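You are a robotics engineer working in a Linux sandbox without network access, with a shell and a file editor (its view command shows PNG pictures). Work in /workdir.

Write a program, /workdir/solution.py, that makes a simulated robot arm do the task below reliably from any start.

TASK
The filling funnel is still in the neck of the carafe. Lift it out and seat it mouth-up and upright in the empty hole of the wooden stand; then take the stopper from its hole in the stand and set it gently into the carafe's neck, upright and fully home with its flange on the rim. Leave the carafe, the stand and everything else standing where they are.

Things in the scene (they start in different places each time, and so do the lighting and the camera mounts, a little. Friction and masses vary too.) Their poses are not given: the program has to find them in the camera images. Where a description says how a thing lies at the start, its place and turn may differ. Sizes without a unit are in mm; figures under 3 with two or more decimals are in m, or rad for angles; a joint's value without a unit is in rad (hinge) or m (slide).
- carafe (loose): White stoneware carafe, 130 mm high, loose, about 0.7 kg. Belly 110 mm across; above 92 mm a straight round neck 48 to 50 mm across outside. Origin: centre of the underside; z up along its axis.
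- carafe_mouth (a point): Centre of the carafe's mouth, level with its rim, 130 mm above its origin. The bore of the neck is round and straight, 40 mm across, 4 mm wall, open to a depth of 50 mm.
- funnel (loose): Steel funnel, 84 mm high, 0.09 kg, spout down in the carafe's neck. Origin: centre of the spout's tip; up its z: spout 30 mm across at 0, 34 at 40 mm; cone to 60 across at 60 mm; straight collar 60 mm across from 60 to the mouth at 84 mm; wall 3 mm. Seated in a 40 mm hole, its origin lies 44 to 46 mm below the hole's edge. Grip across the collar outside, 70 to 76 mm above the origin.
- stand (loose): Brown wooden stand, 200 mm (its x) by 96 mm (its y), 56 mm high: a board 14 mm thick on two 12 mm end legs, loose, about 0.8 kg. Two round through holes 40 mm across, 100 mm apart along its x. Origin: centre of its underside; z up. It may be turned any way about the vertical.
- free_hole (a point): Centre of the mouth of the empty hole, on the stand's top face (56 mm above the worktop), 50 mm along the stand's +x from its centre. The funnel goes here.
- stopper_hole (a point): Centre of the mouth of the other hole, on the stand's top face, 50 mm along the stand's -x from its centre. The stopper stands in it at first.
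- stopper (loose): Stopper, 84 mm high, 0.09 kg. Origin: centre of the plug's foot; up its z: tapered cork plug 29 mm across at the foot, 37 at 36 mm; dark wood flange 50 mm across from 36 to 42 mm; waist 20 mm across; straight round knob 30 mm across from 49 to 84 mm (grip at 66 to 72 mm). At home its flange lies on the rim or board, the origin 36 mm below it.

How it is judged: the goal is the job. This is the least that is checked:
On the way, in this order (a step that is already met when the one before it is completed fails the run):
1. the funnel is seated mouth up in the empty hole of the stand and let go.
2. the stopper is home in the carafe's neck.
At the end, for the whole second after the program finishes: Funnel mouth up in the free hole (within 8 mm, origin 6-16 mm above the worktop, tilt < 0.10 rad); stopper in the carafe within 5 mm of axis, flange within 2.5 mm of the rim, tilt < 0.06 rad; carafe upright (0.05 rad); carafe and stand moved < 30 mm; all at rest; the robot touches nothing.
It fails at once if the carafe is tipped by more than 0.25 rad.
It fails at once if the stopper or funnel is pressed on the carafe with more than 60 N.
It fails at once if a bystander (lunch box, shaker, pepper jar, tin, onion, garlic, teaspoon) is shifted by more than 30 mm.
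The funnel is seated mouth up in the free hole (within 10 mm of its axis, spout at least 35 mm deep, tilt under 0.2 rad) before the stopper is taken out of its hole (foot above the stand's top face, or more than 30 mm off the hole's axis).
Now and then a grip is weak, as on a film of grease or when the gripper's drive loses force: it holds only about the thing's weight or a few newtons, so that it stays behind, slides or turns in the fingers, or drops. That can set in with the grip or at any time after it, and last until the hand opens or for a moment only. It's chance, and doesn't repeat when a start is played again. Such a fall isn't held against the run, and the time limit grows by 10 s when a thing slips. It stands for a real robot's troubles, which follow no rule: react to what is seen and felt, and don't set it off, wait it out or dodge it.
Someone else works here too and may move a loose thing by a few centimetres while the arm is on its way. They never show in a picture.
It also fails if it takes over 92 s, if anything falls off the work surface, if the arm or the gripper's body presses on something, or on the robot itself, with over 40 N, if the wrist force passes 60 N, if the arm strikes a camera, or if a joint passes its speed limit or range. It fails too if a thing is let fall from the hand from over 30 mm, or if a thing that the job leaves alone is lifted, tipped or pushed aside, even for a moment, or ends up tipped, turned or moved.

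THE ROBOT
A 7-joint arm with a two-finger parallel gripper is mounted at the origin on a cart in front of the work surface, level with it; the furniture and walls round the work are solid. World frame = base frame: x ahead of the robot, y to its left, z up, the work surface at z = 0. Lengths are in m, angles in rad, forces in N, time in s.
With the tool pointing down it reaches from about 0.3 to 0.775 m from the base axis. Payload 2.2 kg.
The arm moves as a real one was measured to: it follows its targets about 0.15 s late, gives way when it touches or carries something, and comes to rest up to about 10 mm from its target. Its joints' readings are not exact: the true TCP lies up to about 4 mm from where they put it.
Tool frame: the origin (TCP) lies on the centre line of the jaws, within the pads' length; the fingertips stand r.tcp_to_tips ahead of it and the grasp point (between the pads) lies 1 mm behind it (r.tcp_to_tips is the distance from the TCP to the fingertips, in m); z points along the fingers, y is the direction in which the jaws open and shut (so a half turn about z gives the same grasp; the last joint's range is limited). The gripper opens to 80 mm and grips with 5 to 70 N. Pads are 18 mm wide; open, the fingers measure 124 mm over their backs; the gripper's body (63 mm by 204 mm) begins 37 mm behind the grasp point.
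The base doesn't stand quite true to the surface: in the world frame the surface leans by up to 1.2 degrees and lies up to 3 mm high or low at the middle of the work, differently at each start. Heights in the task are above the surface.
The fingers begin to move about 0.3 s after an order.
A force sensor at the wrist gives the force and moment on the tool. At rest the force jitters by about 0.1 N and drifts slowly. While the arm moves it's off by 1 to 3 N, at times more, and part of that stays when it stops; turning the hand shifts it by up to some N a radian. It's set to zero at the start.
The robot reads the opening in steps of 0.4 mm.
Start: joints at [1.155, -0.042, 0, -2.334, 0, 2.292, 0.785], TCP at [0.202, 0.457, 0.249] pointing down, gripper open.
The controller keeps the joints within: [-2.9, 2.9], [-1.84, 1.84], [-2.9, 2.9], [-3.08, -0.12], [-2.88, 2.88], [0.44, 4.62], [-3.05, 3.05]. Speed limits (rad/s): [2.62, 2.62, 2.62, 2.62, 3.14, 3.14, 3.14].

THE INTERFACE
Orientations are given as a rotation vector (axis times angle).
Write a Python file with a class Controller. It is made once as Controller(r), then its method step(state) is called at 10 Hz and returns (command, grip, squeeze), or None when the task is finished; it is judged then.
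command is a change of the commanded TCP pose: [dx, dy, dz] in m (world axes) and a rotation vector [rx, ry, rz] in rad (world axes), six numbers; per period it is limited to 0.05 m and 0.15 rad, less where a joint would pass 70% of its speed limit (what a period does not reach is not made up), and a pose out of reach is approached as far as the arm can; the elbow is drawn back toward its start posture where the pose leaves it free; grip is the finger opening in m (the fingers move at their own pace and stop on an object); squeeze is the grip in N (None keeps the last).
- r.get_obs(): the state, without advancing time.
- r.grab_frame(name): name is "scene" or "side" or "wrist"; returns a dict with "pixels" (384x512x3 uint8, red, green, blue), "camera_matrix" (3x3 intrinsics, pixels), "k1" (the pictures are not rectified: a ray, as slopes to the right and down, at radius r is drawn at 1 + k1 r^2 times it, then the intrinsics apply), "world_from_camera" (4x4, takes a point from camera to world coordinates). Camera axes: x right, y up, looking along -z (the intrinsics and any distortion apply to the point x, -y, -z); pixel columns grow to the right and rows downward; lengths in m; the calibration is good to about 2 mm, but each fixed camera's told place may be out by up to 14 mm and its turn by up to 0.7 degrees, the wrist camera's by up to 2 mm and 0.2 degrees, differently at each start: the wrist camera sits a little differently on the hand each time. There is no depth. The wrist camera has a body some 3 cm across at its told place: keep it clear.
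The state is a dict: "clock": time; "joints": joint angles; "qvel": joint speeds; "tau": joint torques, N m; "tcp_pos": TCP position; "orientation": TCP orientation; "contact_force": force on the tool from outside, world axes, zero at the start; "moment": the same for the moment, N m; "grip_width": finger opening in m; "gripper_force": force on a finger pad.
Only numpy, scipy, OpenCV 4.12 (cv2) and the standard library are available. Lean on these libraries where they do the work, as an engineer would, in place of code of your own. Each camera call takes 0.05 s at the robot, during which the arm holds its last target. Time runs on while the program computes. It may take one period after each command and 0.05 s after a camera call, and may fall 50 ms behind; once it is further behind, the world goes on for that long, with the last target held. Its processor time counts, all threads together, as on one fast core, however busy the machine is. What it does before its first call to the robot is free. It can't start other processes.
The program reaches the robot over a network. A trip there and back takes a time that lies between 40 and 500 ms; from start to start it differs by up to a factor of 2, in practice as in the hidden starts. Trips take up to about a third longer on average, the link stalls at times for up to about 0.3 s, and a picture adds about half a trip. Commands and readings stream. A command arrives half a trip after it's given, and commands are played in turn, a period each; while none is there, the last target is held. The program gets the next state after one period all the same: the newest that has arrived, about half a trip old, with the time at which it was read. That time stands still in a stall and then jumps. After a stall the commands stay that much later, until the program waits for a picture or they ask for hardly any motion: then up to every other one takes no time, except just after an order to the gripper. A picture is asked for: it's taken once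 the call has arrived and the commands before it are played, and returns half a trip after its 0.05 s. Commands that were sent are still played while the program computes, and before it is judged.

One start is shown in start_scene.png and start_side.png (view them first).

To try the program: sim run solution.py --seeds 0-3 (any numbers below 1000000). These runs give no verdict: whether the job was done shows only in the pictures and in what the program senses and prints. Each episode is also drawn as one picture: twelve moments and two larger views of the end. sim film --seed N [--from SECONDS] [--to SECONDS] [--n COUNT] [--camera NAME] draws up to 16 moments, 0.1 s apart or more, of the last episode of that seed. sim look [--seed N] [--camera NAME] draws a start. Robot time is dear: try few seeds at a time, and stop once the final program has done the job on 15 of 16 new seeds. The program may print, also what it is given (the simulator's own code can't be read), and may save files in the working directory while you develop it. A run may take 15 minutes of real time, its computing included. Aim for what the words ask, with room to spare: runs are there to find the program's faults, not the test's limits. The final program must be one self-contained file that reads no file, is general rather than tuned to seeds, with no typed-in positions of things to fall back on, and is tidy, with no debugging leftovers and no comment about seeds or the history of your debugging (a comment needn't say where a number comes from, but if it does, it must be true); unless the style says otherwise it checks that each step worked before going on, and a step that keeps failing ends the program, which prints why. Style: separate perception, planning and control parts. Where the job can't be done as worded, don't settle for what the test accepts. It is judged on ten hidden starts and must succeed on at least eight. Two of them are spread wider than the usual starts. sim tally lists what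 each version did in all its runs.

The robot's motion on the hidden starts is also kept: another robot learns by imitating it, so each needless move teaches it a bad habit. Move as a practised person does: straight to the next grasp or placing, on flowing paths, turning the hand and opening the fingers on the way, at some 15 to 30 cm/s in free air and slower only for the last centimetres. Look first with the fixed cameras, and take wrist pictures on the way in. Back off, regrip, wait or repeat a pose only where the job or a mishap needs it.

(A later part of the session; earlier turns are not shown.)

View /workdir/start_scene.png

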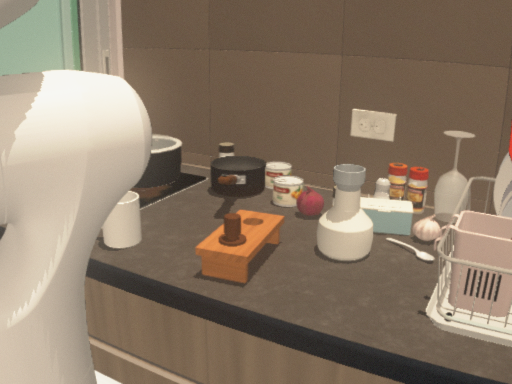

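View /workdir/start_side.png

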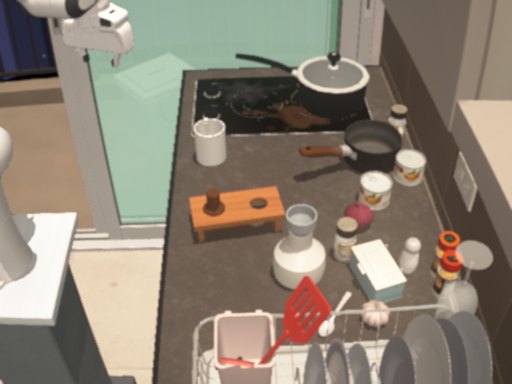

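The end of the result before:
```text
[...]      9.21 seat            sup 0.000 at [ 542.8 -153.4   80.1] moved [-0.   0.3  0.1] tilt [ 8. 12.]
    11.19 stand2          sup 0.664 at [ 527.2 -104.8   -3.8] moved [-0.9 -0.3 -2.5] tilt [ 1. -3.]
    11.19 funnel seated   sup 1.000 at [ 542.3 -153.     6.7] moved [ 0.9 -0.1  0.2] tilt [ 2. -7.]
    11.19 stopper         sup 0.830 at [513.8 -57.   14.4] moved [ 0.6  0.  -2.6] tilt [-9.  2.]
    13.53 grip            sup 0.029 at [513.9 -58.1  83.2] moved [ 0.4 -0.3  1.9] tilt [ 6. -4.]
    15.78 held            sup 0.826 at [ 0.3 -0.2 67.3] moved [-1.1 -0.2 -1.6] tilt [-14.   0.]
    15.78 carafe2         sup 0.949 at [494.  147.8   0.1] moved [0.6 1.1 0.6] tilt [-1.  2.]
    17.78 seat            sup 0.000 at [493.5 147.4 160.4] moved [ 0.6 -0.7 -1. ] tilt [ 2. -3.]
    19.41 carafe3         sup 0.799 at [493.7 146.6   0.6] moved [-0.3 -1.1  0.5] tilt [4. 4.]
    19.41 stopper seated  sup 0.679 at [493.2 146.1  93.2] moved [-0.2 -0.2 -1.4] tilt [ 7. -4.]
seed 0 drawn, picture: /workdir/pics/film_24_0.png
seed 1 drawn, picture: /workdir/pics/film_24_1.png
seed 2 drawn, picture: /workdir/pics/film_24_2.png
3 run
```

View /workdir/pics/film_24_1.png

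```bash
cd /workdir; cat > dev/trace.py <<'E'
from lib import *
d=pickle.load(open(f'data/seed_{sys.argv[1]}.pkl','rb'));a,b=map(float,sys.argv[2:4])
for st,ref,trim,op,cpu,ris in d['log']:
    if a<=st['clock']<=b:
        e=difference(pose(st['tcp_pos'],st['orientation']),ref)*1e3
        print('%.2f'%st['clock'],ref[:3,3]*1e3,'e',e[:3],e[3:5].round(),'trim',trim[:3]*1e3,(trim[3:5]*1e3).round(),'F',st['contact_force'],'w %.1f/%.0f %.0fN'%(st['grip_width']*1e3,op*1e3,st['gripper_force']),'%.2f'%cpu if cpu>.02 else '')
E
python3 dev/trace.py 1 3.3 19
cat > dev/wp.py <<'E'
from lib import *
rows=[]
for s in sys.argv[1:]:
    d=pickle.load(open(f'data/seed_{s}.pkl','rb'));rows.append([f['pixels'][:,:,::-1] for n,f,o in d['pics'][3:]])
n=max(map(len,rows));cv2.imwrite('pics/z1.png',np.hstack([np.vstack(r+[r[0]*0]*(n-len(r))) for r in rows]))
E
python3 dev/wp.py 0 1 2
```

View /workdir/pics/z1.png

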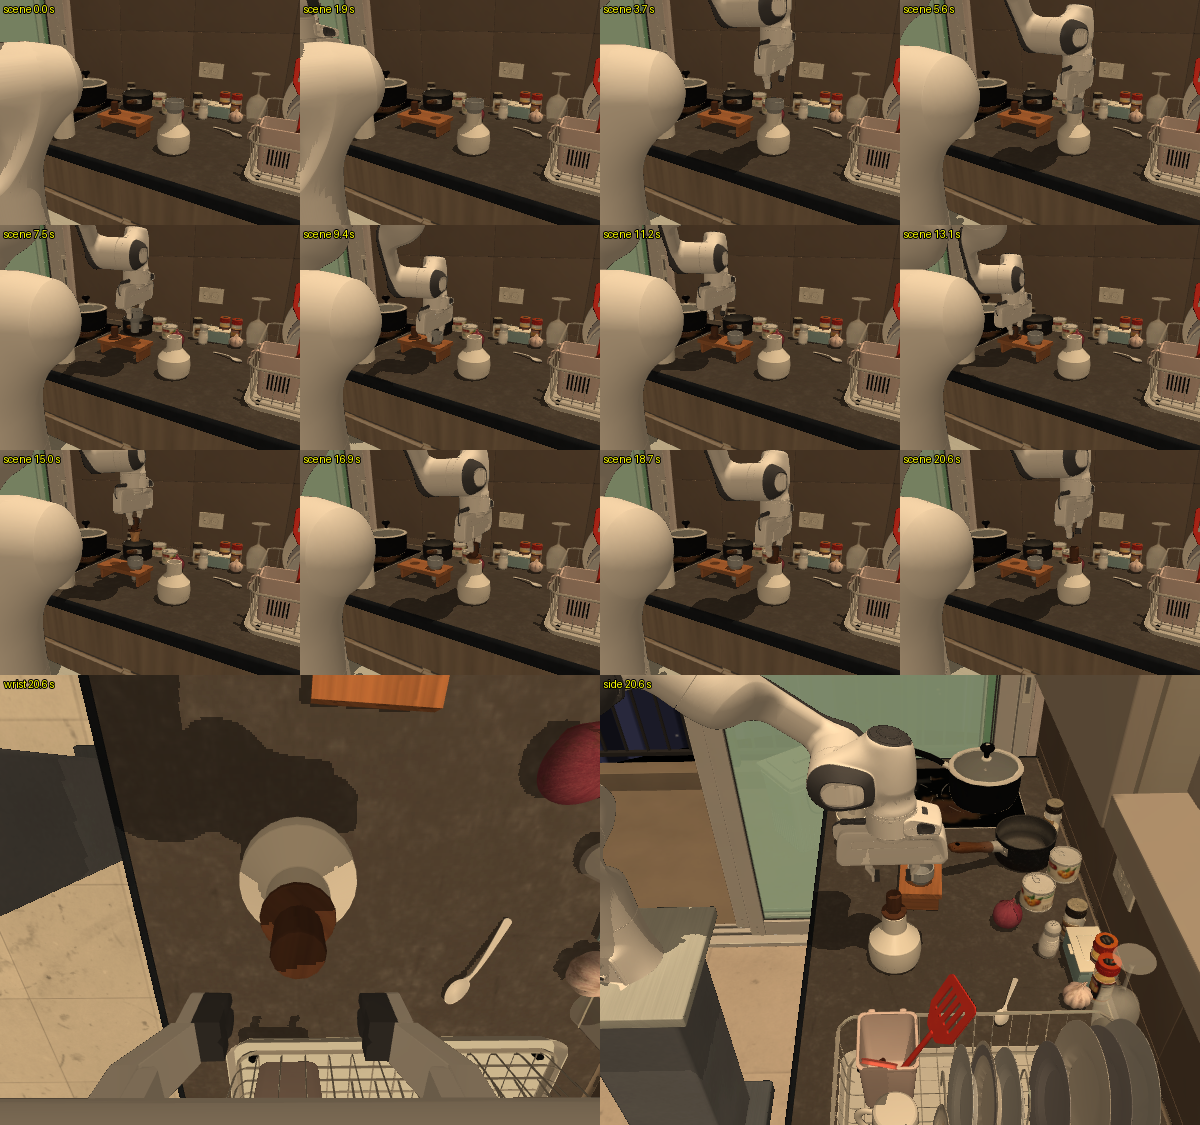

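```text
3.33 [561.7 -15.4 226.6] e [-59.   57.2  30.1] [ -2. -21.] trim [ 0.3 -0.3 -2.7] [ -1. -16.] F [-0.3  1.1 -0.8] w 80.1/80 0N 
3.42 [563.  -17.1 216. ] e [-43.4  39.9  38.6] [ -2. -31.] trim [ 0.3 -0.3 -2.6] [ -0. -10.] F [2.4 0.3 2. ] w 80.1/80 0N 
3.52 [562.  -15.8 205.4] e [-25.   18.8  43.3] [ -4. -37.] trim [ 0.3 -0.3 -2.5] [ 0. -3.] F [-1.9  0.1 -0.1] w 80.1/80 0N 0.04
3.89 [562.  -15.7 192.6] e [-2.4 -2.2 18.8] [-14. -10.] trim [ 1.3  0.1 -2.3] [ 5. -1.] F [ 0.3  0.2 -1.3] w 80.1/80 0N 
4.00 [562.  -15.7 181. ] e [-0.5 -1.  30. ] [-15. -11.] trim [ 1.3  0.1 -2.2] [9. 1.] F [-0.2  1.2 -0.3] w 80.1/80 0N 
4.09 [562.  -15.7 172.7] e [ 0.1 -0.7 38.7] [-14. -12.] trim [ 1.   0.1 -2.1] [11.  3.] F [0.7 0.6 0.5] w 80.1/80 0N 
4.19 [562.  -15.7 166.8] e [-1.1  0.4 39.7] [-9. -6.] trim [ 1.3 -0.1 -2. ] [11.  3.] F [-0.2  0.1  1. ] w 80.1/80 0N 
4.29 [562.  -15.7 162.6] e [-1.8  1.1 32.9] [-6.  1.] trim [ 1.9 -0.5 -1.9] [11.  2.] F [0.9 0.7 0.7] w 80.1/80 0N 
4.40 [562.  -15.7 159.7] e [-1.8  0.9 21.6] [-5.  6.] trim [ 2.3 -0.6 -1.8] [12. -0.] F [0.1 1.  1.1] w 80.1/80 0N 
4.50 [562.  -15.7 157.7] e [-1.3  0.4 12.9] [-5.  9.] trim [ 2.3 -0.5 -1.7] [13. -2.] F [0.7 1.2 0.2] w 80.1/80 0N 
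4.60 [562.  -15.7 156.7] e [-0.5 -0.   7.4] [-5.  8.] trim [ 2.2 -0.4 -1.6] [14. -3.] F [ 1.2  0.3 -0.1] w 80.1/80 0N 
4.68 [562.  -15.7 156.7] e [ 0.2 -0.2  4.8] [-4.  6.] trim [ 2.1 -0.4 -1.6] [15. -4.] F [ 0.9  0.4 -0.4] w 80.1/0 0N 
4.80 [562.  -15.7 156.7] e [ 1.  -0.2  3. ] [-1.  3.] trim [ 2.1 -0.4 -1.6] [15. -4.] F [0.6 0.8 0.3] w 80.1/0 0N 
4.90 [562.  -15.7 156.7] e [ 1.4 -0.   2. ] [2. 1.] trim [ 2.1 -0.4 -1.6] [15. -4.] F [0.4 0.5 0.2] w 80.1/0 0N 
4.98 [562.  -15.7 156.7] e [1.7 0.2 1.3] [5. 0.] trim [ 2.1 -0.4 -1.6] [15. -4.] F [ 0.1 -0.1  0.3] w 80.1/0 0N 
5.08 [562.  -15.7 156.7] e [1.9 0.5 0.9] [ 8. -1.] trim [ 2.1 -0.4 -1.6] [15. -4.] F [0.2 0.9 0. ] w 80.1/0 0N 
5.19 [562.  -15.7 156.7] e [2.1 0.8 0.4] [11. -1.] trim [ 2.1 -0.4 -1.6] [15. -4.] F [0.4 0.5 0.5] w 77.9/0 0N 
5.29 [562.  -15.7 156.7] e [2.2 1.1 0.1] [14. -2.] trim [ 2.1 -0.4 -1.6] [15. -4.] F [0.1 0.5 0. ] w 69.2/0 0N 
5.40 [562.  -15.7 156.7] e [ 2.1  1.4 -0.4] [17. -2.] trim [ 2.1 -0.4 -1.6] [15. -4.] F [-2.2  0.5  0.7] w 58.6/0 2N 
5.50 [562.  -15.7 159.6] e [ 2.1  1.5 -3.7] [19. -2.] trim [ 2.1 -0.4 -1.6] [15. -4.] F [-0.8  0.3  2.6] w 58.2/0 30N 
5.58 [562.  -15.7 168. ] e [  2.2   1.5 -12.3] [21. -2.] trim [ 2.1 -0.4 -1.6] [15. -4.] F [-2.   0.2  5.1] w 58.2/0 30N 
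5.69 [562.  -15.7 180.5] e [  2.2   1.4 -24.8] [24. -2.] trim [ 2.1 -0.4 -1.6] [15. -4.] F [-2.2 -0.   4.7] w 58.2/0 30N 
5.79 [562.  -15.7 193.1] e [  2.2   1.4 -37.3] [24. -2.] trim [ 2.1 -0.4 -1.6] [15. -4.] F [-1.9  0.3  3. ] w 58.2/0 30N 
5.90 [562.  -15.7 205.7] e [  2.2   1.4 -49.4] [23. -2.] trim [ 2.1 -0.4 -1.6] [15. -4.] F [-0.   0.7 -1.1] w 58.2/0 30N 
6.00 [563.3 -11.8 217.5] e [  1.1  -2.3 -57.2] [22. -1.] trim [ 2.1 -0.4 -1.6] [15. -4.] F [-0.8 -0.4 -1.7] w 58.2/0 30N 
6.09 [567.3   0.3 225.9] e [ -1.7 -14.2 -55.9] [22. -2.] trim [ 2.1 -0.4 -1.6] [15. -4.] F [ 0.7  1.2 -1.6] w 58.2/0 30N 
6.20 [573.7  19.2 231.3] e [ -7.1 -32.9 -45.1] [23. -3.] trim [ 2.1 -0.4 -1.6] [15. -4.] F [ 0.2  1.6 -0.4] w 58.2/0 30N 
6.30 [582.   43.7 234.2] e [-15.6 -56.6 -32.9] [22. -2.] trim [ 2.1 -0.4 -1.6] [15. -4.] F [ 1.1 -0.2 -1.3] w 58.2/0 30N 
6.40 [590.7  69.4 235. ] e [-24.1 -77.5 -20.9] [21. -1.] trim [ 2.1 -0.4 -1.6] [15. -4.] F [0.4 0.5 0.2] w 58.2/0 30N 
6.48 [599.1  94.3 234.6] e [-30.7 -92.3 -12.6] [21.  1.] trim [ 2.1 -0.4 -1.6] [15. -4.] F [-0.  -1.1 -1.3] w 58.2/0 30N 
6.58 [606.5 116.1 231.8] e [-34.2 -95.   -3.1] [22.  1.] trim [ 2.1 -0.4 -1.6] [15. -4.] F [-0.5 -0.5 -0. ] w 58.2/0 30N 
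6.70 [612.4 133.6 226. ] e [-34.7 -82.9   8.9] [25. -2.] trim [ 2.1 -0.4 -1.6] [15. -4.] F [-2.  -2.9  0.6] w 58.2/0 30N 
6.79 [617.1 147.3 217.5] e [-33.4 -72.   19.6] [27. -5.] trim [ 2.1 -0.4 -1.6] [15. -4.] F [-1.   0.8 -2. ] w 58.2/0 30N 
6.90 [620.6 157.9 205.9] e [-28.4 -55.7  30.1] [ 30. -10.] trim [ 2.1 -0.4 -1.6] [15. -4.] F [ 0.2  0.8 -1.3] w 58.2/0 30N 
7.00 [622.9 164.7 192. ] e [-22.5 -42.   40.2] [ 32. -11.] trim [ 2.1 -0.4 -1.6] [15. -4.] F [-0.1  0.9 -0.8] w 58.2/0 30N 
7.09 [624.  167.8 176.7] e [-17.4 -30.4  49.2] [33. -8.] trim [ 2.1 -0.4 -1.6] [15. -4.] F [ 0.5  1.5 -0.6] w 58.2/0 30N 
7.19 [624.2 168.5 166.2] e [-12.5 -18.7  50.3] [33. -4.] trim [ 2.1 -0.4 -1.6] [15. -4.] F [-0.2  1.8 -1.1] w 58.2/0 30N 
7.29 [624.3 171.6 155.9] e [ -8.8 -12.6  48.6] [35. -6.] trim [ 2.1 -0.4 -1.6] [15. -4.] F [ 0.7 -0.8 -1.1] w 58.2/0 30N 0.04
7.66 [624.3 172.7 143.1] e [-2.1 -4.7 17. ] [ 34. -11.] trim [ 2.8 -0.  -1.5] [ 4. -4.] F [-0.2 -0.  -1.8] w 58.2/0 30N 
7.75 [624.3 172.7 132.4] e [-0.3 -4.2 29. ] [ 36. -19.] trim [ 2.6  0.3 -1.4] [-3. -3.] F [ 0.3 -0.4 -0.2] w 58.2/0 30N 
7.85 [624.3 172.7 126.1] e [ 0.4 -3.6 36. ] [ 37. -21.] trim [ 2.3  0.5 -1.3] [-9. -1.] F [0.3 0.6 0.1] w 58.2/0 30N 
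7.95 [624.3 172.7 120.2] e [-1.4 -2.3 36.5] [ 34. -13.] trim [ 2.8  0.6 -1.3] [-10.  -1.] F [1.4 0.8 1. ] w 58.2/0 30N 
8.04 [624.3 172.7 114.2] e [-3.3 -1.2 31.8] [27. -4.] trim [ 3.9  0.8 -1.2] [-10.  -1.] F [-0.8  1.  -1.5] w 58.2/0 30N 
8.16 [624.3 172.7 108.3] e [-4.  -0.1 22.9] [17.  4.] trim [ 4.6  0.7 -1.2] [-10.  -2.] F [ 1.3  0.3 -2. ] w 58.2/0 30N 
8.25 [624.3 172.7 102.3] e [-3.2  0.4 20.8] [12.  5.] trim [ 5.   0.5 -1.1] [-13.  -4.] F [-0.4  0.7 -1.8] w 58.2/0 30N 
8.34 [624.3 172.7  96.4] e [-2.   0.6 21.9] [10.  5.] trim [ 5.   0.4 -1. ] [-15.  -5.] F [ 0.7 -0.1 -1.3] w 58.2/0 30N 
8.45 [624.3 172.7  90.7] e [-0.9  0.7 23.3] [9. 4.] trim [ 4.9  0.3 -1. ] [-17.  -5.] F [ 1.1  0.6 -1.1] w 58.2/0 30N 
8.56 [624.3 172.7  86.4] e [-0.4  0.6 22.2] [8. 4.] trim [ 5.   0.2 -0.9] [-18.  -5.] F [ 0.2  0.8 -1. ] w 58.2/0 30N 
8.64 [624.3 172.7  83.4] e [-0.2  0.4 20.2] [6. 3.] trim [ 5.1  0.2 -0.9] [-18.  -6.] F [ 0.   0.6 -0.7] w 58.2/0 30N 
8.76 [624.3 172.7  81.4] e [-0.2 -0.1 14.8] [3. 3.] trim [ 5.1  0.2 -0.9] [-19.  -7.] F [ 1.1  0.5 -1. ] w 58.2/0 30N 
8.85 [624.3 172.7  80.5] e [-0.  -0.3 10.5] [2. 2.] trim [ 5.   0.3 -0.8] [-19.  -7.] F [ 0.6 -0.  -1.1] w 58.2/0 30N 
8.95 [624.3 172.7  80.5] e [ 0.3 -0.4  6.1] [0. 1.] trim [ 4.9  0.4 -0.8] [-18.  -7.] F [ 0.1  0.6 -1.6] w 58.2/0 30N 
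9.04 [624.3 172.7  80.5] e [ 0.7 -0.5  3.4] [-1.  0.] trim [ 4.9  0.4 -0.8] [-18.  -7.] F [ 0.6  0.3 -1.5] w 58.2/0 30N 
9.16 [624.3 172.7  80.5] e [ 1.  -0.5  1.6] [-2. -0.] trim [ 4.9  0.4 -0.8] [-18.  -7.] F [-0.5  0.3  0.4] w 58.2/0 30N 
9.26 [624.3 172.7  80.5] e [ 1.  -0.5  1.4] [-2. -0.] trim [ 4.9  0.4 -0.8] [-18.  -7.] F [-1.   0.3  0.6] w 58.2/0 30N 
9.36 [624.3 172.7  80.5] e [ 1.  -0.5  1.4] [-2. -0.] trim [ 4.9  0.4 -0.8] [-18.  -7.] F [-1.1  0.1  0.2] w 58.2/0 30N 
9.44 [624.3 172.7  80.5] e [ 1.  -0.5  1.4] [-3. -0.] trim [ 4.9  0.4 -0.8] [-18.  -7.] F [-1.3  0.2  0.4] w 58.2/0 30N 
9.56 [624.3 172.7  80.5] e [ 1.  -0.5  1.4] [-3. -0.] trim [ 4.9  0.4 -0.8] [-18.  -7.] F [-0.8  0.2  0.6] w 58.2/73 30N 
9.66 [624.3 172.7  80.5] e [ 1.  -0.5  1.4] [-3. -1.] trim [ 4.9  0.4 -0.8] [-18.  -7.] F [-1.3  0.   0.6] w 58.2/73 30N 
9.75 [624.3 172.7  80.5] e [ 1.  -0.5  1.4] [-4. -1.] trim [ 4.9  0.4 -0.8] [-18.  -7.] F [-0.9  0.1  0.7] w 58.2/73 30N 
9.86 [624.3 172.7  80.5] e [ 1.  -0.5  1.4] [-4. -1.] trim [ 4.9  0.4 -0.8] [-18.  -7.] F [-1.1  0.3  0.5] w 58.2/73 30N 
9.95 [624.3 172.7  80.5] e [ 1.  -0.5  1.4] [-4. -1.] trim [ 4.9  0.4 -0.8] [-18.  -7.] F [-1.1  0.2  0.4] w 58.2/73 30N 
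10.06 [624.3 172.7  83.4] e [ 1.1 -0.4 -1.4] [-4. -1.] trim [ 4.9  0.4 -0.8] [-18.  -7.] F [0.5 0.6 0.1] w 60.9/73 0N 
10.14 [624.3 172.7  92.3] e [ 1.7 -0.2 -9.9] [-4. -3.] trim [ 4.3  0.5 -1.5] [-17.  -6.] F [0.8 0.2 0.3] w 68.4/73 0N 
10.26 [624.3 172.7 105.1] e [  2.   -0.1 -22.4] [-4. -4.] trim [ 3.8  0.5 -2. ] [-16.  -5.] F [0.7 0.7 0. ] w 72.6/73 0N 
10.36 [624.3 173.2 119.2] e [  1.9  -0.7 -36.5] [-4. -4.] trim [ 3.5  0.5 -1.9] [-15.  -4.] F [0.5 0.6 0. ] w 73.0/73 0N 
10.46 [624.7 178.6 135.5] e [  2.   -5.7 -52.4] [-2. -4.] trim [ 3.1  0.4 -1.8] [-15.  -3.] F [ 0.4  0.5 -0.1] w 73.0/54 0N 
10.56 [625.4 190.  147. ] e [  2.6 -16.5 -60.2] [ 2. -4.] trim [ 2.2  0.2 -1.7] [-14.  -3.] F [ 0.3 -0.3 -2.1] w 73.0/54 0N 
10.66 [626.4 207.  153.1] e [  3.4 -32.7 -55.7] [ 7. -5.] trim [ 0.9 -0.1 -1.6] [-13.  -1.] F [-0.1  0.1 -0.8] w 73.0/54 0N 
10.74 [627.8 229.3 154.3] e [  3.  -53.6 -43.5] [14. -5.] trim [-0.5 -0.1 -1.6] [-14.  -0.] F [ 0.7  0.5 -1.2] w 73.0/54 0N 
10.85 [629.  249.4 153.7] e [  1.5 -68.4 -23. ] [21. -3.] trim [-1.3 -0.1 -1.5] [-16.   0.] F [-0.5  1.1  1.6] w 73.0/54 0N 
10.95 [629.9 263.5 152.4] e [ -1.7 -71.3  -6.7] [25. -1.] trim [-1.  -0.1 -1.4] [-18.  -0.] F [1.5 0.6 2.8] w 70.7/54 0N 
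11.06 [630.3 270.9 149.3] e [ -6.  -59.2   4.6] [24.  2.] trim [ 0.4 -0.1 -1.3] [-20.  -1.] F [-1.5 -0.4  1.4] w 61.2/54 0N 
11.16 [630.9 270.8 139.4] e [-11.2 -37.1  17.3] [20.  3.] trim [ 2.3 -0.1 -1.4] [-21.  -2.] F [ 0.3  0.2 -0.9] w 55.2/54 0N 0.05
11.52 [630.9 270.8 127.5] e [-4.4  3.6 21.5] [ 10. -14.] trim [ 2.6 -0.1 -1.3] [-24.   3.] F [ 0.9  0.2 -0.5] w 54.1/54 0N 
11.61 [630.9 270.8 115.6] e [-2.   2.4 32.1] [  9. -16.] trim [ 2.7 -0.9 -1.3] [-26.   7.] F [ 0.1  0.4 -0.5] w 54.1/54 0N 
11.72 [630.9 270.8 106.1] e [-1.2  1.7 40.4] [  8. -16.] trim [ 2.7 -1.2 -1.2] [-27.  10.] F [ 0.6 -0.4  1.2] w 54.1/54 0N 
11.82 [630.9 270.8  99.2] e [-2.2  0.9 40.2] [ 4. -7.] trim [ 3.3 -1.2 -1.1] [-27.   9.] F [0.9 1.1 1.2] w 54.1/54 0N 
11.90 [630.9 270.8  94.3] e [-3.7  0.  35.1] [-1.  5.] trim [ 4.3 -0.9 -1.1] [-25.   6.] F [-0.1  1.3  2. ] w 54.1/54 0N 
12.02 [630.9 270.8  90.6] e [-4.2 -1.  23.7] [-6. 16.] trim [ 4.9 -0.6 -1. ] [-24.   2.] F [ 2.4 -0.3 -0.7] w 54.1/54 0N 
12.09 [630.9 270.8  88. ] e [-3.6 -1.2 18.2] [-8. 18.] trim [ 5.3 -0.4 -1. ] [-22.  -2.] F [ 1.5  0.7 -1.9] w 54.1/54 0N 
12.22 [630.9 270.8  86.3] e [-2.  -0.8 11.2] [-7. 17.] trim [ 5.4 -0.3 -0.9] [-21.  -4.] F [1.1 0.7 0.4] w 54.1/54 0N 
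12.32 [630.9 270.8  85.4] e [-0.7 -0.2  8.4] [-6. 14.] trim [ 5.3 -0.4 -0.9] [-20.  -6.] F [ 0.7  0.3 -0.4] w 54.1/54 0N 
12.41 [630.9 270.8  85.4] e [0.1 0.1 6.1] [-4. 11.] trim [ 5.1 -0.5 -0.9] [-20.  -7.] F [0.2 0.3 0.6] w 54.1/0 0N 
12.50 [630.9 270.8  85.4] e [0.6 0.4 4.3] [-3.  8.] trim [ 5.1 -0.5 -0.9] [-20.  -7.] F [0.2 0.8 0.5] w 54.1/0 0N 
12.62 [630.9 270.8  85.4] e [1.1 0.6 2.6] [-2.  5.] trim [ 5.1 -0.5 -0.9] [-20.  -7.] F [0.7 0.6 0.4] w 54.1/0 0N 
12.71 [630.9 270.8  85.4] e [1.4 0.7 1.9] [-1.  3.] trim [ 5.1 -0.5 -0.9] [-20.  -7.] F [0.5 0.4 0.6] w 54.1/0 0N 
12.82 [630.9 270.8  85.4] e [1.7 0.7 1.9] [-1.  2.] trim [ 5.1 -0.5 -0.9] [-20.  -7.] F [0.6 0.7 0.3] w 54.1/0 0N 
12.92 [630.9 270.8  85.4] e [1.8 0.7 1.9] [-1.  2.] trim [ 5.1 -0.5 -0.9] [-20.  -7.] F [0.3 0.6 0.4] w 50.7/0 0N 
13.02 [630.9 270.8  85.4] e [1.8 0.7 1.9] [-1.  2.] trim [ 5.1 -0.5 -0.9] [-20.  -7.] F [0.5 0.4 0. ] w 41.6/0 0N 
13.11 [630.9 270.8  85.4] e [1.8 0.7 1.9] [-1.  2.] trim [ 5.1 -0.5 -0.9] [-20.  -7.] F [-0.4  0.9  1.1] w 32.5/0 1N 
13.21 [630.9 270.8  88.3] e [ 1.8  0.7 -1. ] [-1.  2.] trim [ 5.1 -0.5 -0.9] [-20.  -7.] F [0.3 0.5 0.2] w 29.5/0 30N 
13.31 [630.9 270.8  97. ] e [ 1.8  0.7 -9.6] [-1.  2.] trim [ 5.1 -0.5 -0.9] [-20.  -7.] F [ 0.5  0.6 -0. ] w 29.5/0 30N 
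13.42 [630.9 270.8 109.6] e [  1.8   0.7 -22.2] [-1.  2.] trim [ 5.1 -0.5 -0.9] [-20.  -7.] F [0.4 0.7 0. ] w 29.5/0 30N 
13.52 [630.9 270.8 122.3] e [  1.8   0.7 -35. ] [-1.  2.] trim [ 5.1 -0.5 -0.9] [-20.  -7.] F [0.3 1.  0.2] w 29.5/0 30N 
13.61 [630.9 270.8 135.1] e [  2.1   0.8 -47.4] [-0.  1.] trim [ 5.1 -0.5 -0.9] [-20.  -7.] F [ 0.3  0.1 -1.1] w 29.5/0 30N 
13.72 [630.9 270.8 147.8] e [  3.    1.1 -56.1] [-1.  3.] trim [ 5.1 -0.5 -0.9] [-20.  -7.] F [-1.4 -0.  -2.8] w 29.5/0 30N 
13.82 [630.9 270.4 162.3] e [  4.4   2.1 -59.7] [-1.  3.] trim [ 5.1 -0.5 -0.9] [-20.  -7.] F [ 0.7 -1.1 -3. ] w 29.5/0 30N 
13.90 [630.2 267.7 181.4] e [  6.2   5.3 -65.9] [-1.  1.] trim [ 5.1 -0.5 -0.9] [-20.  -7.] F [ 1.3  0.1 -0.7] w 29.5/0 30N 
14.01 [628.8 262.  198.7] e [  8.3  11.2 -65.8] [ 0. -2.] trim [ 5.1 -0.5 -0.9] [-20.  -7.] F [ 1.  -0.4 -0.7] w 29.5/0 30N 
14.12 [626.6 253.  213.1] e [ 10.1  20.  -64.9] [ 0. -2.] trim [ 5.1 -0.5 -0.9] [-20.  -7.] F [ 1.1  0.3 -1. ] w 29.5/0 30N 
14.21 [623.8 241.5 224.1] e [ 12.7  30.8 -63.2] [-0. -2.] trim [ 5.1 -0.5 -0.9] [-20.  -7.] F [0.1 0.2 0.1] w 29.5/0 30N 
14.32 [620.4 227.5 232. ] e [ 16.2  42.1 -52.6] [-2. -4.] trim [ 5.1 -0.5 -0.9] [-20.  -7.] F [ 0.3  1.4 -0.6] w 29.5/0 30N 
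14.41 [616.2 210.3 237.3] e [ 20.3  54.3 -40.9] [-5. -5.] trim [ 5.1 -0.5 -0.9] [-20.  -7.] F [ 0.2  1.8 -0.1] w 29.5/0 30N 
14.51 [611.4 190.5 239.7] e [ 24.6  65.4 -27.1] [-9. -4.] trim [ 5.1 -0.5 -0.9] [-20.  -7.] F [ 0.2  2.5 -1. ] w 29.5/0 30N 
14.61 [605.4 166.1 239.9] e [ 28.8  77.4 -16.5] [-13.  -2.] trim [ 5.1 -0.5 -0.9] [-20.  -7.] F [1.1 1.6 0.1] w 29.5/0 30N 
14.70 [598.9 139.4 239.9] e [ 33.   89.8 -10.7] [-15.   0.] trim [ 5.1 -0.5 -0.9] [-20.  -7.] F [ 1.6  0.9 -0.5] w 29.5/0 30N 
14.82 [592.4 112.7 239.9] e [35.1 95.6 -6.7] [-19.   6.] trim [ 5.1 -0.5 -0.9] [-20.  -7.] F [ 0.6  0.5 -0.9] w 29.5/0 30N 
14.91 [585.9  86.1 239.9] e [ 36.7 103.4  -5.3] [-24.  15.] trim [ 5.1 -0.5 -0.9] [-20.  -7.] F [1.3 0.7 0.4] w 29.5/0 30N 
15.02 [579.4  59.4 239.9] e [ 35.9 102.6  -5. ] [-30.  29.] trim [ 5.1 -0.5 -0.9] [-20.  -7.] F [ 0.1 -0.4 -0.3] w 29.5/0 30N 
15.09 [573.   33.2 239.9] e [ 36.9 107.6  -5. ] [-32.  37.] trim [ 5.1 -0.5 -0.9] [-20.  -7.] F [ 0.5 -0.2  0.3] w 29.5/0 30N 
15.22 [567.8  11.6 239.9] e [33.4 93.5 -4.8] [-33.  42.] trim [ 5.1 -0.5 -0.9] [-20.  -7.] F [-0.8  0.2 -2.4] w 29.5/0 30N 
15.31 [563.9  -4.5 239.9] e [30.5 84.6 -4.7] [-32.  44.] trim [ 5.1 -0.5 -0.9] [-20.  -7.] F [-0.2  1.2 -2.5] w 29.5/0 30N 
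15.42 [561.3 -14.9 239.9] e [24.9 66.4 -4.6] [-31.  44.] trim [ 5.1 -0.5 -0.9] [-20.  -7.] F [ 1.5 -0.4  0.8] w 29.5/0 30N 
15.51 [563.1 -12.6 230.1] e [16.4 40.9  5.2] [-24.  43.] trim [ 5.1 -0.5 -0.9] [-20.  -7.] F [ 1.   1.3 -0.4] w 29.5/0 30N 0.03
15.88 [563.7 -11.8 218. ] e [ 0.2 -5.4 18.2] [-8. 34.] trim [ 4.5 -0.5 -0.8] [-12. -17.] F [ 0.1  0.4 -0.8] w 29.5/0 30N 
15.97 [563.7 -11.8 207.9] e [ 0.  -4.4 28.2] [-2. 32.] trim [ 4.2  0.4 -0.7] [ -8. -23.] F [ 0.6  0.5 -0.7] w 29.5/0 30N 
16.07 [563.7 -11.8 201.9] e [ 1.2 -3.2 33.1] [-2. 23.] trim [ 3.7  0.7 -0.7] [ -6. -27.] F [ 0.1 -0.4 -1. ] w 29.5/0 30N 
16.18 [563.7 -11.8 196.3] e [ 2.7 -1.  32.5] [-2.  2.] trim [ 3.1  0.5 -0.7] [ -5. -23.] F [-0.5  1.5  0.5] w 29.5/0 30N 
16.28 [563.7 -11.8 190.6] e [ 2.6  0.8 26.4] [-3. -9.] trim [ 2.6  0.1 -0.6] [ -5. -20.] F [ 0.4  1.1 -1.2] w 29.5/0 30N 
16.38 [563.7 -11.8 185. ] e [ 2.3  1.8 21. ] [ -4. -14.] trim [ 2.3 -0.4 -0.6] [ -5. -17.] F [ 0.3  0.8 -0.8] w 29.5/0 30N 
16.48 [563.7 -11.8 179.3] e [ 2.5  2.1 18.4] [ -5. -17.] trim [ 1.9 -0.8 -0.6] [ -3. -14.] F [-0.2  0.3 -1.4] w 29.5/0 30N 
16.58 [563.7 -11.8 174.1] e [ 2.5  1.9 19.8] [ -6. -17.] trim [ 1.4 -1.1 -0.6] [ -2. -11.] F [ 0.3  0.5 -1. ] w 29.5/0 30N 
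16.68 [563.7 -11.8 170.3] e [ 2.   1.6 20.3] [ -6. -16.] trim [ 1.1 -1.3 -0.5] [-1. -8.] F [0.6 0.6 0. ] w 29.5/0 30N 
16.78 [563.7 -11.8 167.6] e [ 1.1  1.1 18.3] [ -6. -14.] trim [ 1.1 -1.4 -0.5] [ 0. -7.] F [ 0.2  0.9 -0.8] w 29.5/0 30N 
16.88 [563.7 -11.8 165.8] e [ 0.4  0.4 14.3] [ -7. -10.] trim [ 1.2 -1.3 -0.5] [ 1. -5.] F [ 0.6  0.5 -0.5] w 29.5/0 30N 
16.98 [563.7 -11.8 164.9] e [ 0.1 -0.1  9.6] [-7. -7.] trim [ 1.2 -1.2 -0.5] [ 3. -5.] F [-0.   0.4 -0. ] w 29.5/0 30N 
17.08 [563.7 -11.8 164.9] e [ 0.1 -0.4  5.4] [-6. -5.] trim [ 1.1 -1.1 -0.4] [ 4. -4.] F [ 0.3  0.3 -1.3] w 29.5/0 30N 
17.18 [563.7 -11.8 164.9] e [ 0.1 -0.4  2.8] [-6. -4.] trim [ 1.1 -1.1 -0.4] [ 4. -4.] F [ 0.5  0.9 -1. ] w 29.5/0 30N 
17.28 [563.7 -11.8 164.9] e [ 0.1 -0.4  1.5] [-5. -3.] trim [ 1.1 -1.1 -0.4] [ 4. -4.] F [ 0.9  0.5 -0.9] w 29.5/0 30N 
17.38 [563.7 -11.8 164.9] e [ 0.  -0.4  1.1] [-5. -3.] trim [ 1.1 -1.1 -0.4] [ 4. -4.] F [ 0.4  0.4 -1.1] w 29.5/0 30N 
17.48 [563.7 -11.8 164.9] e [ 0.  -0.3  1. ] [-4. -3.] trim [ 1.1 -1.1 -0.4] [ 4. -4.] F [ 0.5  0.7 -0.6] w 29.5/0 30N 
17.57 [563.7 -11.8 164.9] e [ 0.  -0.3  1. ] [-3. -3.] trim [ 1.1 -1.1 -0.4] [ 4. -4.] F [ 0.3  0.5 -0.7] w 29.5/0 30N 
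17.68 [563.7 -11.8 164.9] e [ 0.  -0.3  1. ] [-2. -3.] trim [ 1.1 -1.1 -0.4] [ 4. -4.] F [ 0.2  0.5 -0.8] w 29.5/0 30N 
17.77 [563.7 -11.8 164.9] e [ 0.  -0.3  1. ] [-2. -3.] trim [ 1.1 -1.1 -0.4] [ 4. -4.] F [ 0.5  0.4 -0.6] w 29.5/50 30N 
17.88 [563.7 -11.8 164.9] e [ 0.1 -0.3  0.9] [-1. -3.] trim [ 1.1 -1.1 -0.4] [ 4. -4.] F [ 0.7  0.3 -0.3] w 29.5/50 30N 
17.98 [563.7 -11.8 164.9] e [ 0.1 -0.3  0.9] [-1. -3.] trim [ 1.1 -1.1 -0.4] [ 4. -4.] F [ 0.6  0.4 -0.7] w 29.5/50 30N 
18.08 [563.7 -11.8 164.9] e [ 0.1 -0.3  0.9] [-0. -3.] trim [ 1.1 -1.1 -0.4] [ 4. -4.] F [ 0.7  0.2 -0.5] w 29.5/50 30N 
18.18 [563.7 -11.8 164.9] e [ 0.1 -0.3  0.9] [ 0. -3.] trim [ 1.1 -1.1 -0.4] [ 4. -4.] F [ 0.5  0.1 -0.6] w 29.5/50 30N 
18.28 [563.7 -11.8 167.6] e [ 0.1 -0.2 -1.8] [ 1. -3.] trim [ 1.1 -1.1 -0.4] [ 4. -4.] F [0.6 0.6 0.5] w 32.1/50 0N 
18.38 [563.7 -11.8 175.7] e [ 0.3  0.1 -9.9] [ 1. -4.] trim [ 1.1 -1.1 -0.4] [ 4. -4.] F [0.5 0.9 0.2] w 41.2/50 0N 
18.48 [563.7 -11.8 187.8] e [  0.3   0.3 -22. ] [ 2. -4.] trim [ 1.1 -1.1 -0.4] [ 4. -4.] F [0.4 0.6 0.1] w 48.4/50 0N 
18.58 [563.7 -11.8 200.7] e [  0.3   0.4 -34.9] [ 2. -4.] trim [ 1.1 -1.1 -0.4] [ 4. -4.] F [0.5 0.5 0.2] w 49.9/50 0N 
18.68 [563.7 -11.8 214.1] e [  0.5   0.3 -48.1] [ 2. -4.] trim [ 1.1 -1.1 -0.4] [ 4. -4.] F [ 0.6  0.3 -0.2] w 49.9/50 0N 
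18.77 [563.7 -11.8 222.2] e [  1.1   0.4 -53.3] [ 3. -3.] trim [ 1.1 -1.1 -0.4] [ 4. -4.] F [ 0.1  1.1 -0.7] w 49.9/50 0N 
18.87 [563.7 -11.8 224.9] e [  2.7   0.5 -46. ] [ 4. -4.] trim [ 1.1 -1.1 -0.4] [ 4. -4.] F [0.6 0.4 0.7] w 49.9/50 0N 
18.98 [563.7 -11.8 224.9] e [  3.8   0.7 -28.4] [ 6. -6.] trim [ 1.1 -1.1 -0.4] [ 4. -4.] F [-0.5  1.5 -0.2] w 49.9/50 0N 0.05
```

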